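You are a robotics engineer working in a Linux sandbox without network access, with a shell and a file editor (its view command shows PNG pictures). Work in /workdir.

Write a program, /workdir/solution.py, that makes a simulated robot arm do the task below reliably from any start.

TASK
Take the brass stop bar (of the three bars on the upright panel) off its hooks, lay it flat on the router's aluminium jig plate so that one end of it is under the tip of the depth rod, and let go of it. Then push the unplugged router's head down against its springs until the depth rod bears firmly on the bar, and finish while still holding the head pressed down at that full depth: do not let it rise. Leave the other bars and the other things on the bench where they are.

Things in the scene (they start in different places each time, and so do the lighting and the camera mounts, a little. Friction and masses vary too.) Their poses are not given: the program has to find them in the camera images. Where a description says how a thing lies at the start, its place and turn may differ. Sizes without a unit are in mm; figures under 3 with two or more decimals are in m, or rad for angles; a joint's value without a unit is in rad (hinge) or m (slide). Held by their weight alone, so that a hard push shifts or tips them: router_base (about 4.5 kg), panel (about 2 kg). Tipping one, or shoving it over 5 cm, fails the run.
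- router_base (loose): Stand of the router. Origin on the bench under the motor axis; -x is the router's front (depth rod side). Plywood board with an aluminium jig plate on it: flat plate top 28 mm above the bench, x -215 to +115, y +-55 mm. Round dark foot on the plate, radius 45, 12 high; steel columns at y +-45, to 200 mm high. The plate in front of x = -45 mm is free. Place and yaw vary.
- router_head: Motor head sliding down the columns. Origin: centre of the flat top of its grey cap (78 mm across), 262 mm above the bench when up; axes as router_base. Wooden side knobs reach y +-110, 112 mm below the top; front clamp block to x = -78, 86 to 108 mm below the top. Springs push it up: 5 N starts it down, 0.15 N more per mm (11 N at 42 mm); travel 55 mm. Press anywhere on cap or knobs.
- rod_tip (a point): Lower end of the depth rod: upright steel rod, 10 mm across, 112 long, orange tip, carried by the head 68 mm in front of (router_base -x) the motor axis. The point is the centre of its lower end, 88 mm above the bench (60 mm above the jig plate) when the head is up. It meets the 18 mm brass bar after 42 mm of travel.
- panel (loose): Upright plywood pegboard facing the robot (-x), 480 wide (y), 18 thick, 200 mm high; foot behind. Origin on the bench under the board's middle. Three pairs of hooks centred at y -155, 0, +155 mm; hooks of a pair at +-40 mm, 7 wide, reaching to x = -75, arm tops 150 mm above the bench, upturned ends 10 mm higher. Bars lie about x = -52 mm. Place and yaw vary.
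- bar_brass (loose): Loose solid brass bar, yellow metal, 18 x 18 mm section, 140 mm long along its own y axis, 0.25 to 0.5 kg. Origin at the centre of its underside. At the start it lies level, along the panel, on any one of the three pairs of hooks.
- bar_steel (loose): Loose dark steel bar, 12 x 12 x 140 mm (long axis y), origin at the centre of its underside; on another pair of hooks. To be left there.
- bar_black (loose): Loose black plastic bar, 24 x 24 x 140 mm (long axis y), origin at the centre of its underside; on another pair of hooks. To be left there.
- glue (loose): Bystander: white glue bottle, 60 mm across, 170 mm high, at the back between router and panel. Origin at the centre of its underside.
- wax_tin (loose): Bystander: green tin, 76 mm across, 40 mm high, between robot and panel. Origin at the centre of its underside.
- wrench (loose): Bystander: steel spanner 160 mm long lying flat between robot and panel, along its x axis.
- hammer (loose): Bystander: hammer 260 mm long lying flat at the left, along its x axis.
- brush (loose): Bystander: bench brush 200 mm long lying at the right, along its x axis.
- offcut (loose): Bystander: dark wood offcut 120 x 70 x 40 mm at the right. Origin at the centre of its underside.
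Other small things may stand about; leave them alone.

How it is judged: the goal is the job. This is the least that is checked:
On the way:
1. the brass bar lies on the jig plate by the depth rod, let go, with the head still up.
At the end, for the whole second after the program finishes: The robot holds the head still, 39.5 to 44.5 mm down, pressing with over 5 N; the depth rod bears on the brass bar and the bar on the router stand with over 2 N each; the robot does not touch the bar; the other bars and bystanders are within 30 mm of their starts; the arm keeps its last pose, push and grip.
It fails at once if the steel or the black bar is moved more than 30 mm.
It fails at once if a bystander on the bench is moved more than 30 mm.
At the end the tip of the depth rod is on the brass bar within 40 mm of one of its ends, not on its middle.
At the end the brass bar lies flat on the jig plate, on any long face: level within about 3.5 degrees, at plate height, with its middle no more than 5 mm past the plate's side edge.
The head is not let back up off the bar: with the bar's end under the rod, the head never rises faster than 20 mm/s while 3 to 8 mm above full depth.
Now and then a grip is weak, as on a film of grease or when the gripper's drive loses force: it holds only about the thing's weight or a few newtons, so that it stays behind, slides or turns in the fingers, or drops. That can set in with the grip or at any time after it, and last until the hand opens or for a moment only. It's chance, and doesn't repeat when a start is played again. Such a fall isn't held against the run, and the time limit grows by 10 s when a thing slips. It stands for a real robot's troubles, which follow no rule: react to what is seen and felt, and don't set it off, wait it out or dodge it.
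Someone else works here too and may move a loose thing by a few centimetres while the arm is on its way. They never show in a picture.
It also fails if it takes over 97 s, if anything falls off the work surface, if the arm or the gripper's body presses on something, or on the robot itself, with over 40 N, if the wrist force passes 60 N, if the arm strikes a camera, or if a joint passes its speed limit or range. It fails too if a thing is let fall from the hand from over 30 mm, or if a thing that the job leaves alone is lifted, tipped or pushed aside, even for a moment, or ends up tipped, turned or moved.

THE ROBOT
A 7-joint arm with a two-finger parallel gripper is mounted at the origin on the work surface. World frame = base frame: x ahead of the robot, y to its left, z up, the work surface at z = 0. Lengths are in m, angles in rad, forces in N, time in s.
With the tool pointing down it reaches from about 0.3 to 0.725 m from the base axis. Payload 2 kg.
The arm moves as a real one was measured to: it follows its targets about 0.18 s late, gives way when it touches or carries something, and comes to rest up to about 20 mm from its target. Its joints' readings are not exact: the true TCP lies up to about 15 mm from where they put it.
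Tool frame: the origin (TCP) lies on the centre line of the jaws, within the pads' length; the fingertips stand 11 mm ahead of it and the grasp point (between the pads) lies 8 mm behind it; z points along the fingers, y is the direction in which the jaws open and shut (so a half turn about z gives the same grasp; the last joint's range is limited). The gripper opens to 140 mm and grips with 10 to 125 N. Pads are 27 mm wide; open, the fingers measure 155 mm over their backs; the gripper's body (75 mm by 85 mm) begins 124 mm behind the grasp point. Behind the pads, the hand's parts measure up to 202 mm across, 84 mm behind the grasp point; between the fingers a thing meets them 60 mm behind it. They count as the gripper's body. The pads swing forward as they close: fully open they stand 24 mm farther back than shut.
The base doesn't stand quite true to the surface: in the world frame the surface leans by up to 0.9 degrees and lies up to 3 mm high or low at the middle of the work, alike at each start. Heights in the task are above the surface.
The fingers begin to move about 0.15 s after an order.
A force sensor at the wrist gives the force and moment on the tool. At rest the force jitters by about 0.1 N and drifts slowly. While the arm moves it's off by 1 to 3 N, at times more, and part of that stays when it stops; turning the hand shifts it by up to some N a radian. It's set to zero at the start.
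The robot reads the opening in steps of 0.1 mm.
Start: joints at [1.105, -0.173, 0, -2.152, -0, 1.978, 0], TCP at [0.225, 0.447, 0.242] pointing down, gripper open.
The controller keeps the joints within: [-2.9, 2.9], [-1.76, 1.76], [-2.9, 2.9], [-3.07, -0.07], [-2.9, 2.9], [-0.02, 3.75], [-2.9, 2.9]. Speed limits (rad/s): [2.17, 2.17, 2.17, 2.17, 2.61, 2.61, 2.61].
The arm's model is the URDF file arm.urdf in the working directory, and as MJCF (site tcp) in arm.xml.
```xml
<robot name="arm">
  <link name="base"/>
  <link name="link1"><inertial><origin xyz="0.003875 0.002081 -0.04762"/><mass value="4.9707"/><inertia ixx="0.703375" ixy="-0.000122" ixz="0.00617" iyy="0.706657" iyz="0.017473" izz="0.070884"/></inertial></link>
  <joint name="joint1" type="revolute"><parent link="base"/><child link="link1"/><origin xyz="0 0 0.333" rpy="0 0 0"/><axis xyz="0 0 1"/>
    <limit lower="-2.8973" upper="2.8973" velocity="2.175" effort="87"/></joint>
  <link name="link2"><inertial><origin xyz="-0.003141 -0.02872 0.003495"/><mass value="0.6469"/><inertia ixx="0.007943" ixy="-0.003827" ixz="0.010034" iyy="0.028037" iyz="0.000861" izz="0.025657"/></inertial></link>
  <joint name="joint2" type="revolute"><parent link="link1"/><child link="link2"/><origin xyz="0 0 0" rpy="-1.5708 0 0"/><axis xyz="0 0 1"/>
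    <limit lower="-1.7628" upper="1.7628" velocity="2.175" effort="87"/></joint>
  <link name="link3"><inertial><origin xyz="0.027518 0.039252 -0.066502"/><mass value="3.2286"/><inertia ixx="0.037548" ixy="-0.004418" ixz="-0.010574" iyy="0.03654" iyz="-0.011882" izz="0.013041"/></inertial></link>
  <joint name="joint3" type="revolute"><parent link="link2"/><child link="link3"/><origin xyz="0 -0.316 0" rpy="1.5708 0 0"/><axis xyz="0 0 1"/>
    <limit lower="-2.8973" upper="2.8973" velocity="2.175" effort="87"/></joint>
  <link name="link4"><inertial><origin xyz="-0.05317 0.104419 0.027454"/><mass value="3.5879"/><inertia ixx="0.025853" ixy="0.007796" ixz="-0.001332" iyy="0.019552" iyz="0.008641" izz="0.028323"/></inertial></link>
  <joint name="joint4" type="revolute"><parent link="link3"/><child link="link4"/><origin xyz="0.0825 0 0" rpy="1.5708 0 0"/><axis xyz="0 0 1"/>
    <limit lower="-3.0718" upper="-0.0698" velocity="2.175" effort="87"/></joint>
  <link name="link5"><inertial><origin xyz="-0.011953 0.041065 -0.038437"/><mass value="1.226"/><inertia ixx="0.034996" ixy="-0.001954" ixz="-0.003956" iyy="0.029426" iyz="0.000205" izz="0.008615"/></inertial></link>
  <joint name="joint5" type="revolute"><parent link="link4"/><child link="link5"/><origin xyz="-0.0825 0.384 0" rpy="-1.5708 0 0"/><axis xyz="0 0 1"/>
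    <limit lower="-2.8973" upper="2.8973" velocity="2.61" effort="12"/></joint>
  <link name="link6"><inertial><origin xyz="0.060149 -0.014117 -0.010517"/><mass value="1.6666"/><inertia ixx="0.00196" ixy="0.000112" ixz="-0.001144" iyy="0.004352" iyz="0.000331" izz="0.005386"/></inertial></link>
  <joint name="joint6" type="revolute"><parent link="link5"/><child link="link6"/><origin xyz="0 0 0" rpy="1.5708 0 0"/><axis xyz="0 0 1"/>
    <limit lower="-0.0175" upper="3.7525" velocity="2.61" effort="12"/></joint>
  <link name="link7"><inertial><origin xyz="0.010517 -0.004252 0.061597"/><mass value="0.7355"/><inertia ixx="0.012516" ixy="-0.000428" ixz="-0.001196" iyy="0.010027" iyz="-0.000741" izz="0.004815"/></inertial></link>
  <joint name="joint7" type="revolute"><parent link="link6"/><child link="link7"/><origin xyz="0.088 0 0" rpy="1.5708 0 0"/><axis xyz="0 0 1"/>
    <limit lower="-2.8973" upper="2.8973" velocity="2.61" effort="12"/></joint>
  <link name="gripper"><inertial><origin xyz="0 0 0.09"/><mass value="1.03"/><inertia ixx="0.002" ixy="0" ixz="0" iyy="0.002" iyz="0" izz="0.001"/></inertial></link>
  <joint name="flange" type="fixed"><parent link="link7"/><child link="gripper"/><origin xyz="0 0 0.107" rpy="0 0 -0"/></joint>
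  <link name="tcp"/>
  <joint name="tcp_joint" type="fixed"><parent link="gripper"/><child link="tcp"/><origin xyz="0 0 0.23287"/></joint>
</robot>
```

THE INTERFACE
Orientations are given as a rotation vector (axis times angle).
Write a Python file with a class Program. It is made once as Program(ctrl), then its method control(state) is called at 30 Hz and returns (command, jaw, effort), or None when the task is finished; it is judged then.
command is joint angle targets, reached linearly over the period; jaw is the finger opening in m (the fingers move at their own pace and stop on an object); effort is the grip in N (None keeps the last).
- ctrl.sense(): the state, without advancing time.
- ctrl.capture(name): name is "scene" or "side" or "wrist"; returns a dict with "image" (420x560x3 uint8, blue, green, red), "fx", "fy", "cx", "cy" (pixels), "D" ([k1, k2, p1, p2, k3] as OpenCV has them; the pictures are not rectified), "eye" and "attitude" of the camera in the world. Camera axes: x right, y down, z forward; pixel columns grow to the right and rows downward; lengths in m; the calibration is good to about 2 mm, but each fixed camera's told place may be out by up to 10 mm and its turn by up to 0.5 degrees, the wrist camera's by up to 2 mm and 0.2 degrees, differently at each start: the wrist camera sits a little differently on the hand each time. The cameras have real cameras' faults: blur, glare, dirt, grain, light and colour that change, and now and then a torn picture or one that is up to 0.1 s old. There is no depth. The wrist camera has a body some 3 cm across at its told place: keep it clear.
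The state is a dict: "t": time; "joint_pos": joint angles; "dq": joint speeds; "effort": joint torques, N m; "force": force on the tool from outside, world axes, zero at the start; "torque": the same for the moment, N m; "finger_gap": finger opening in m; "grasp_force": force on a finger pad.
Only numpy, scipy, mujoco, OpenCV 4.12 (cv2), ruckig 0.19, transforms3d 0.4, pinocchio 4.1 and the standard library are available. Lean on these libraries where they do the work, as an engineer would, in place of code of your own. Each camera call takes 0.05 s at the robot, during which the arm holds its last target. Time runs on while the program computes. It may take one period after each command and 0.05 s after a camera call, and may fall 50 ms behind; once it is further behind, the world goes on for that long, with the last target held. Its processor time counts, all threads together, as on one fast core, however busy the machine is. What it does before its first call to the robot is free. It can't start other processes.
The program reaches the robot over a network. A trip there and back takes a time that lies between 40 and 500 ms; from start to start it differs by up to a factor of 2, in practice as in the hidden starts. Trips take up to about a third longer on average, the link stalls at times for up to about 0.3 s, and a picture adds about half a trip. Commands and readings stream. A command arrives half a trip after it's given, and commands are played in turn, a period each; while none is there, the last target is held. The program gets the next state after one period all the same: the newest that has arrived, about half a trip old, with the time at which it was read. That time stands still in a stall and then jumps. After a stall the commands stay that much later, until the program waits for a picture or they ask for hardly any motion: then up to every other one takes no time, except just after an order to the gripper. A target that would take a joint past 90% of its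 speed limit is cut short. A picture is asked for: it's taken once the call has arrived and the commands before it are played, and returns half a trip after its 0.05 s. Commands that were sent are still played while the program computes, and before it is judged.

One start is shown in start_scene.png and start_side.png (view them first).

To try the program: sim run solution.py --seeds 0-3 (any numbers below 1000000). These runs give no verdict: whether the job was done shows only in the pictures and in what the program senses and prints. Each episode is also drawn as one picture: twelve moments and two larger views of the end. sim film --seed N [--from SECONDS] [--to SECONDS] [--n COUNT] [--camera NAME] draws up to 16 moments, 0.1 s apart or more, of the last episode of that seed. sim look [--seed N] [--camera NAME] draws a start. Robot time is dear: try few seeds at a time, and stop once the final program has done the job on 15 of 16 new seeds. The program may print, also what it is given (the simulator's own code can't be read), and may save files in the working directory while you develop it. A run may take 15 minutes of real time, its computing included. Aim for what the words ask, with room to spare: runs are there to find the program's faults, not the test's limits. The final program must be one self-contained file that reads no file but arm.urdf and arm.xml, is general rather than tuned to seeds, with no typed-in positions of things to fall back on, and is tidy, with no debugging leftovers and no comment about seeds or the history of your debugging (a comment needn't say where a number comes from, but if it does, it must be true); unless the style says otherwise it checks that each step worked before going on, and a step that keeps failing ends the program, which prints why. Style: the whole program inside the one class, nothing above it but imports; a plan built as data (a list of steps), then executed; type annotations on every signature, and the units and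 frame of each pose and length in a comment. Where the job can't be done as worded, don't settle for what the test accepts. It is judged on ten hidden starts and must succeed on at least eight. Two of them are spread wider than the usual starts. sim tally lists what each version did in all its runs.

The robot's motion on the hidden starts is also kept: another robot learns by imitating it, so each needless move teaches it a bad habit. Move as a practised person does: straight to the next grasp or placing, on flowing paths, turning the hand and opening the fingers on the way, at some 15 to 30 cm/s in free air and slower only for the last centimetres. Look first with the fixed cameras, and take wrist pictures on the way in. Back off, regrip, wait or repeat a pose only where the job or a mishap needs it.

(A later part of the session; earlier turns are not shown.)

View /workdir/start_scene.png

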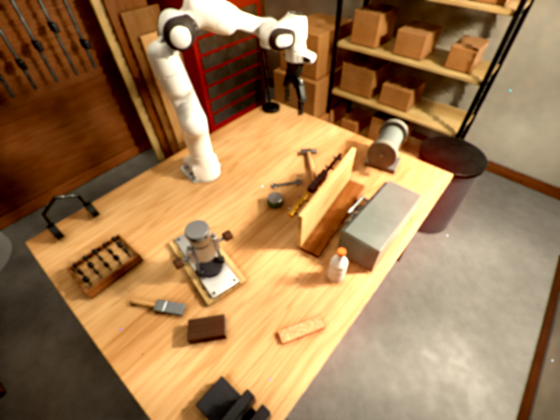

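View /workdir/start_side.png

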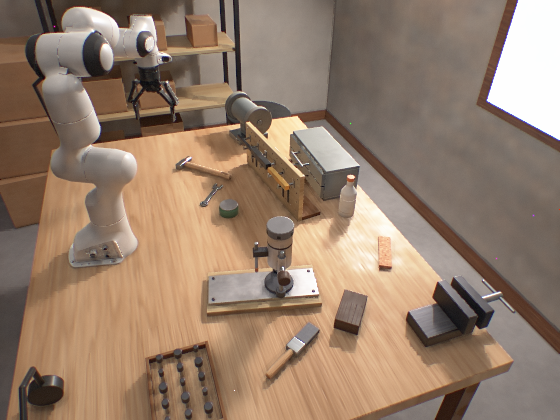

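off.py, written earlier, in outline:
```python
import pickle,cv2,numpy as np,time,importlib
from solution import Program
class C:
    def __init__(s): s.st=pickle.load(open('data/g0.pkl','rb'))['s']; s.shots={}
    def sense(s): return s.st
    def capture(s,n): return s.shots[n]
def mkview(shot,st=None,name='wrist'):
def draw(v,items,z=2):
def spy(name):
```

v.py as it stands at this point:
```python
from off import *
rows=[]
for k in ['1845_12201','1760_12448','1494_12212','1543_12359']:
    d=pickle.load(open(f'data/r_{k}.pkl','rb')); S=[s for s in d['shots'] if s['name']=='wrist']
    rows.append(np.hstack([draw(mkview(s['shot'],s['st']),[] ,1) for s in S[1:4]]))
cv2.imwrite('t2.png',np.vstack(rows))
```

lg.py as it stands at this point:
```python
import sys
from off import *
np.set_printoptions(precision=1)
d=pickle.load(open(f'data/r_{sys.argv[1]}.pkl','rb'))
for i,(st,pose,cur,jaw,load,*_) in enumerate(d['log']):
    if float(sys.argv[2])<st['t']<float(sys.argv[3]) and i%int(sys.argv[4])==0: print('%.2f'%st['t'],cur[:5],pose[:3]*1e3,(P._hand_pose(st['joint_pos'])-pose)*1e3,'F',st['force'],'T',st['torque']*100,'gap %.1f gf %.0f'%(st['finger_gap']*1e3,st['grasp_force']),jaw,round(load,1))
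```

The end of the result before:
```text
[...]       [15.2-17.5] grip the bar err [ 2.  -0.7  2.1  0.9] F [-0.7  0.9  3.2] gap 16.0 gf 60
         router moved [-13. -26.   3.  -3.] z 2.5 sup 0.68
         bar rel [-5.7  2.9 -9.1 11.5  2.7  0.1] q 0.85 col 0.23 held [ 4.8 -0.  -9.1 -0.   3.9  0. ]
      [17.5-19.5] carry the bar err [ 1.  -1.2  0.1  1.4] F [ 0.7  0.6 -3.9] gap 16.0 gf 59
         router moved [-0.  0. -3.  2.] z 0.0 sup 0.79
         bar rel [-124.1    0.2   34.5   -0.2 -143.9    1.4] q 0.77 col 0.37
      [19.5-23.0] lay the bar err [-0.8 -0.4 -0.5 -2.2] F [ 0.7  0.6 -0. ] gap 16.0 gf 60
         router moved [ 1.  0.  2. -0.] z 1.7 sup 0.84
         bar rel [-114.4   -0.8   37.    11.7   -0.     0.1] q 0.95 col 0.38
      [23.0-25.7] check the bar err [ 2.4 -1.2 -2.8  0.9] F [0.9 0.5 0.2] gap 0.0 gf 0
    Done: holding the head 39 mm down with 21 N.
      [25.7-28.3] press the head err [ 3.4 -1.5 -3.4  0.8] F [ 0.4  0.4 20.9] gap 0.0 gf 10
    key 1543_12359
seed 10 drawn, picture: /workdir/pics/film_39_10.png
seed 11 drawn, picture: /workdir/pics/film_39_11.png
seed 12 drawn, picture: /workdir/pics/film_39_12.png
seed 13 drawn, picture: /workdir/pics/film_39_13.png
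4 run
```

```bash
cd /workdir; cat > v.py <<'E'
from off import *
import sys
rows=[]
for k in sys.argv[1:]:
    d=pickle.load(open(f'data/r_{k}.pkl','rb')); S=[s for s in d['shots'] if s['name']=='wrist']
    ims=[draw(mkview(s['shot'],s['st']),[f[:2] for f in s['fits']],3) for s in S[-4:]]
    rows.append(np.hstack([ims[0][300:900,650:1100],ims[1][300:900,650:1100],ims[2][200:800,650:1100],ims[3][0:600,650:1100]]))
cv2.imwrite('t2.png',np.vstack(rows))
E
python v.py 1845_12201 1760_12448 1494_12212 1543_12359; python lg.py 1760_12448 14.7 16 2;  python lg.py 1760_12448 19.5 21.4 2
```

View /workdir/t2.png

```text
14.71 grip  [208.2 -68.   18. ] [  1.9  -1.6  12.8   1.4  -4.4 -10.3] F [-0.3  0.   0.1] T [-64.3 -49.4  -0.3] gap 32.0 gf 0 0.032 0.0
14.79 grip  [208.2 -68.   18. ] [  2.3  -1.7   9.2   1.4  -4.5 -10.1] F [ 0.2 -0.2  0.3] T [-64.8 -50.2   0.3] gap 32.0 gf 0 0.032 0.0
14.86 grip  [208.2 -68.   18. ] [ 2.5 -1.8  6.6  1.4 -4.4 -9.7] F [-0.1  0.2  0.1] T [-65.  -49.7   0.5] gap 32.0 gf 0 0.032 0.0
14.93 grip  [208.2 -68.   18. ] [ 2.3 -1.7  4.6  1.5 -4.  -8.5] F [ 0.2 -0.1  0.3] T [-64.9 -50.4  -0.3] gap 32.0 gf 0 0.032 0.0
14.97 grip  [208.2 -68.   18. ] [ 2.1 -1.6  3.6  1.6 -3.6 -7.6] F [ 0.4 -0.2  0.1] T [-64.7 -49.6  -0.1] gap 32.0 gf 0 0.032 0.0
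15.06 grip  [208.2 -68.   18. ] [ 1.8 -1.5  2.4  1.7 -3.1 -6.2] F [ 0.4 -0.7  4.9] T [-40.4 -19.2   1.1] gap 32.0 gf 2 0.032 0.0
15.11 grip  [208.2 -68.   18. ] [ 1.8 -1.5  2.4  1.7 -3.1 -6.3] F [-0.2 -0.4  5.4] T [-33.4   2.7   5. ] gap 32.0 gf 3 0.0 0.0
15.11 grip  [208.2 -68.   18. ] [ 1.8 -1.5  2.4  1.7 -3.1 -6.3] F [-0.2 -0.4  5.4] T [-33.4   2.7   5. ] gap 32.0 gf 3 0.0 0.0
15.11 grip  [208.2 -68.   18. ] [ 1.8 -1.5  2.4  1.7 -3.1 -6.3] F [-0.2 -0.4  5.4] T [-33.4   2.7   5. ] gap 32.0 gf 3 0.0 0.0
15.32 grip  [208.2 -68.   18. ] [ 1.8 -1.5  2.4  1.7 -3.1 -6.3] F [-0.4 -0.4  5.2] T [-33.6   3.4   5.4] gap 32.0 gf 3 0.0 0.0
15.38 grip  [208.2 -68.   18. ] [ 1.8 -1.5  2.4  1.6 -3.1 -6.3] F [-0.  -0.5  4.9] T [-33.6   3.5   5. ] gap 32.0 gf 3 0.0 0.0
15.43 grip  [208.2 -68.   18. ] [ 1.8 -1.5  2.4  1.7 -3.1 -6.3] F [-0.3 -0.6  5.3] T [-32.8   4.3   5.2] gap 32.0 gf 3 0.0 0.0
15.52 grip  [208.2 -68.   18. ] [ 1.8 -1.5  2.3  1.7 -3.1 -6.3] F [-0.5 -0.6  5.3] T [-33.3   3.4   6.4] gap 32.0 gf 3 0.0 0.0
15.59 carry [208.2 -68.   18. ] [ 2.8 -2.1  2.1  1.  -4.  -9.6] F [-0.9 -1.5 20.8] T [106.5 171.    3.9] gap 18.6 gf 35 0.0 -3.7
15.64 carry [208.2 -68.   18.4] [ 3.1 -2.1  2.3  1.2 -4.4 -9.8] F [ 0.5 -1.   1.5] T [-74.  -43.4   2.7] gap 16.8 gf 54 0.0 -3.7
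15.70 carry [208.2 -68.   19.9] [ 3.2 -2.1  0.7  1.2 -4.4 -9.9] F [ 0.3 -1.   2.7] T [-72.4 -36.9   5.1] gap 16.8 gf 55 0.0 -3.7
15.78 carry [208.2 -68.   23.3] [ 3.2 -2.1 -2.6  1.2 -4.4 -9.9] F [ 0.2 -1.1  1.9] T [-73.1 -36.6   5.5] gap 16.8 gf 55 0.0 -3.7
15.85 carry [208.2 -68.   29.1] [ 3.2 -2.1 -8.5  1.2 -4.4 -9.9] F [ 0.2 -0.9  2.3] T [-73.3 -36.    4.9] gap 16.8 gf 55 0.0 -3.7
15.92 carry [208.2 -68.   37.7] [  3.2  -2.1 -17.    1.2  -4.4  -9.9] F [ 0.2 -1.   2.1] T [-72.7 -36.    5.8] gap 16.8 gf 55 0.0 -3.7
15.99 carry [208.2 -68.   48.9] [  3.2  -2.1 -28.2   1.2  -4.4  -9.9] F [ 0.2 -1.1  2.2] T [-72.5 -35.7   5.5] gap 16.8 gf 55 0.0 -3.7
19.53 lay t [ 357.4 -174.1   47.8] [-11.7   8.5  24.    0.3 -16.5   1.8] F [-0.2  0.1 -3.8] T [ 5.8 16.9  0. ] gap 16.6 gf 54 0.0 -3.7
19.59 lay t [ 357.4 -174.1   47.8] [ -8.3   6.3  20.6   0.2 -13.4   1.5] F [ 0.  -0.1 -3.7] T [ 4.4 14.4  0.1] gap 16.6 gf 54 0.0 -3.7
19.67 lay t [ 357.4 -174.1   47.8] [ -4.4   3.8  17.1   0.1 -10.9   1.2] F [ 0.1  0.1 -3.5] T [ 4.1 12.   0.3] gap 16.6 gf 54 0.0 -2.7
19.72 lay t [ 357.4 -174.1   47.8] [ -2.4   2.5  15.1   0.1 -10.1   1.2] F [-0.2 -0.  -3.3] T [ 3.5 11.9  0.1] gap 16.6 gf 54 0.0 -1.0
19.80 lay t [ 357.4 -174.1   47.8] [ 0.1  1.  11.8  0.  -9.8  1.2] F [ 0.5  0.  -3.4] T [ 3.  10.  -0.3] gap 16.6 gf 54 0.0 0.0
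19.87 lay t [ 357.4 -174.1   47.8] [ 1.   0.5  9.  -0.  -9.6  1.2] F [-0.1  0.2 -3.4] T [ 4.3 11.1  0.7] gap 16.6 gf 54 0.0 0.0
19.93 lay t [ 357.4 -174.1   47.8] [ 1.2  0.4  6.2 -0.  -8.6  1.1] F [-0.3  0.4 -3.5] T [ 5.7 15.4 -0.2] gap 16.6 gf 54 0.0 0.0
19.99 lay t [ 357.4 -174.1   47.8] [ 1.1  0.4  4.3  0.  -7.1  0.9] F [-0.1  0.5 -3.7] T [ 6.8 16.4  0.3] gap 16.6 gf 54 0.0 0.0
20.52 lay t [ 357.4 -174.1   47.8] [ 1.7  0.2  3.6  0.1 -6.9  0.9] F [-0.5  0.4  1.6] T [15.3 26.5  0. ] gap 16.6 gf 54 0.045 0.0
20.58 lay t [ 357.4 -174.1   47.8] [ 1.7  0.1  3.6  0.1 -6.9  0.9] F [-0.7  0.4  1.5] T [15.  27.1  0.4] gap 16.6 gf 54 0.045 0.0
20.65 lay t [ 357.4 -174.1   47.8] [ 1.7  0.1  3.6  0.1 -6.9  0.9] F [-0.5  0.5  1.5] T [14.7 26.9  0.1] gap 16.6 gf 54 0.045 0.0
20.71 lay t [ 357.4 -174.1   47.8] [ 1.7  0.1  3.6  0.1 -6.9  0.9] F [-0.7  0.6  1.5] T [15.9 27.1  0.6] gap 16.6 gf 54 0.045 0.0
20.79 lay t [ 357.4 -174.1   47.8] [ 1.7  0.2  3.6  0.1 -6.9  0.9] F [-0.7  0.7  1.6] T [16.3 26.   0.8] gap 16.6 gf 54 0.045 0.0
20.85 check [ 357.4 -174.1   47.9] [ 1.5  0.2  3.2  0.2 -6.4  0.8] F [-0.2  0.3 -0. ] T [ 3.5 13.   1.3] gap 24.5 gf 0 0.045 0.0
20.92 check [ 357.4 -174.    48.7] [ 1.5  0.2  2.   0.2 -5.9  0.7] F [-0.5  0.2 -0.1] T [ 6.6 13.7  0.5] gap 41.1 gf 0 0.045 0.0
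20.98 check [ 357.1 -173.9   51.1] [ 1.6  0.1 -0.5  0.2 -5.5  0.7] F [-0.6  0.5 -0.1] T [ 6.6 14.1 -0.6] gap 45.0 gf 0 0.045 0.0
21.04 check [ 356.7 -173.6   55.6] [ 2.  -0.2 -5.1  0.2 -5.3  0.7] F [-0.3  0.4  0.1] T [ 5.8 14.3  0.5] gap 45.0 gf 0 0.045 0.0
21.12 check [ 356.1 -173.1   62.8] [  2.7  -0.6 -12.2   0.2  -5.3   0.6] F [-0.3  0.4  0.1] T [ 6.4 13.7  0.4] gap 45.0 gf 0 0.045 0.0
21.20 check [ 355.2 -172.5   72.6] [  3.6  -1.2 -22.    0.2  -5.3   0.7] F [-0.3  0.4 -0.1] T [ 5.2 14.2 -0.1] gap 45.0 gf 0 0.045 0.0
21.24 check [ 354.  -171.8   85. ] [  4.8  -2.  -34.5   0.2  -5.3   0.7] F [-0.8  0.6  0.2] T [ 6.4 14.6  0.2] gap 45.0 gf 0 0.045 0.0
21.31 check [ 352.7 -170.9  100. ] [  6.3  -3.  -49.2   0.2  -5.6   0.7] F [-0.1  0.5 -0.2] T [ 6.4 12.3  0.2] gap 45.0 gf 0 0.045 0.0
21.39 check [ 352.  -170.4  117. ] [  7.1  -3.5 -65.    0.2  -2.3   0.2] F [-0.4  0.5 -0.6] T [ 7.  12.5  0.6] gap 45.0 gf 0 0.045 0.0
```

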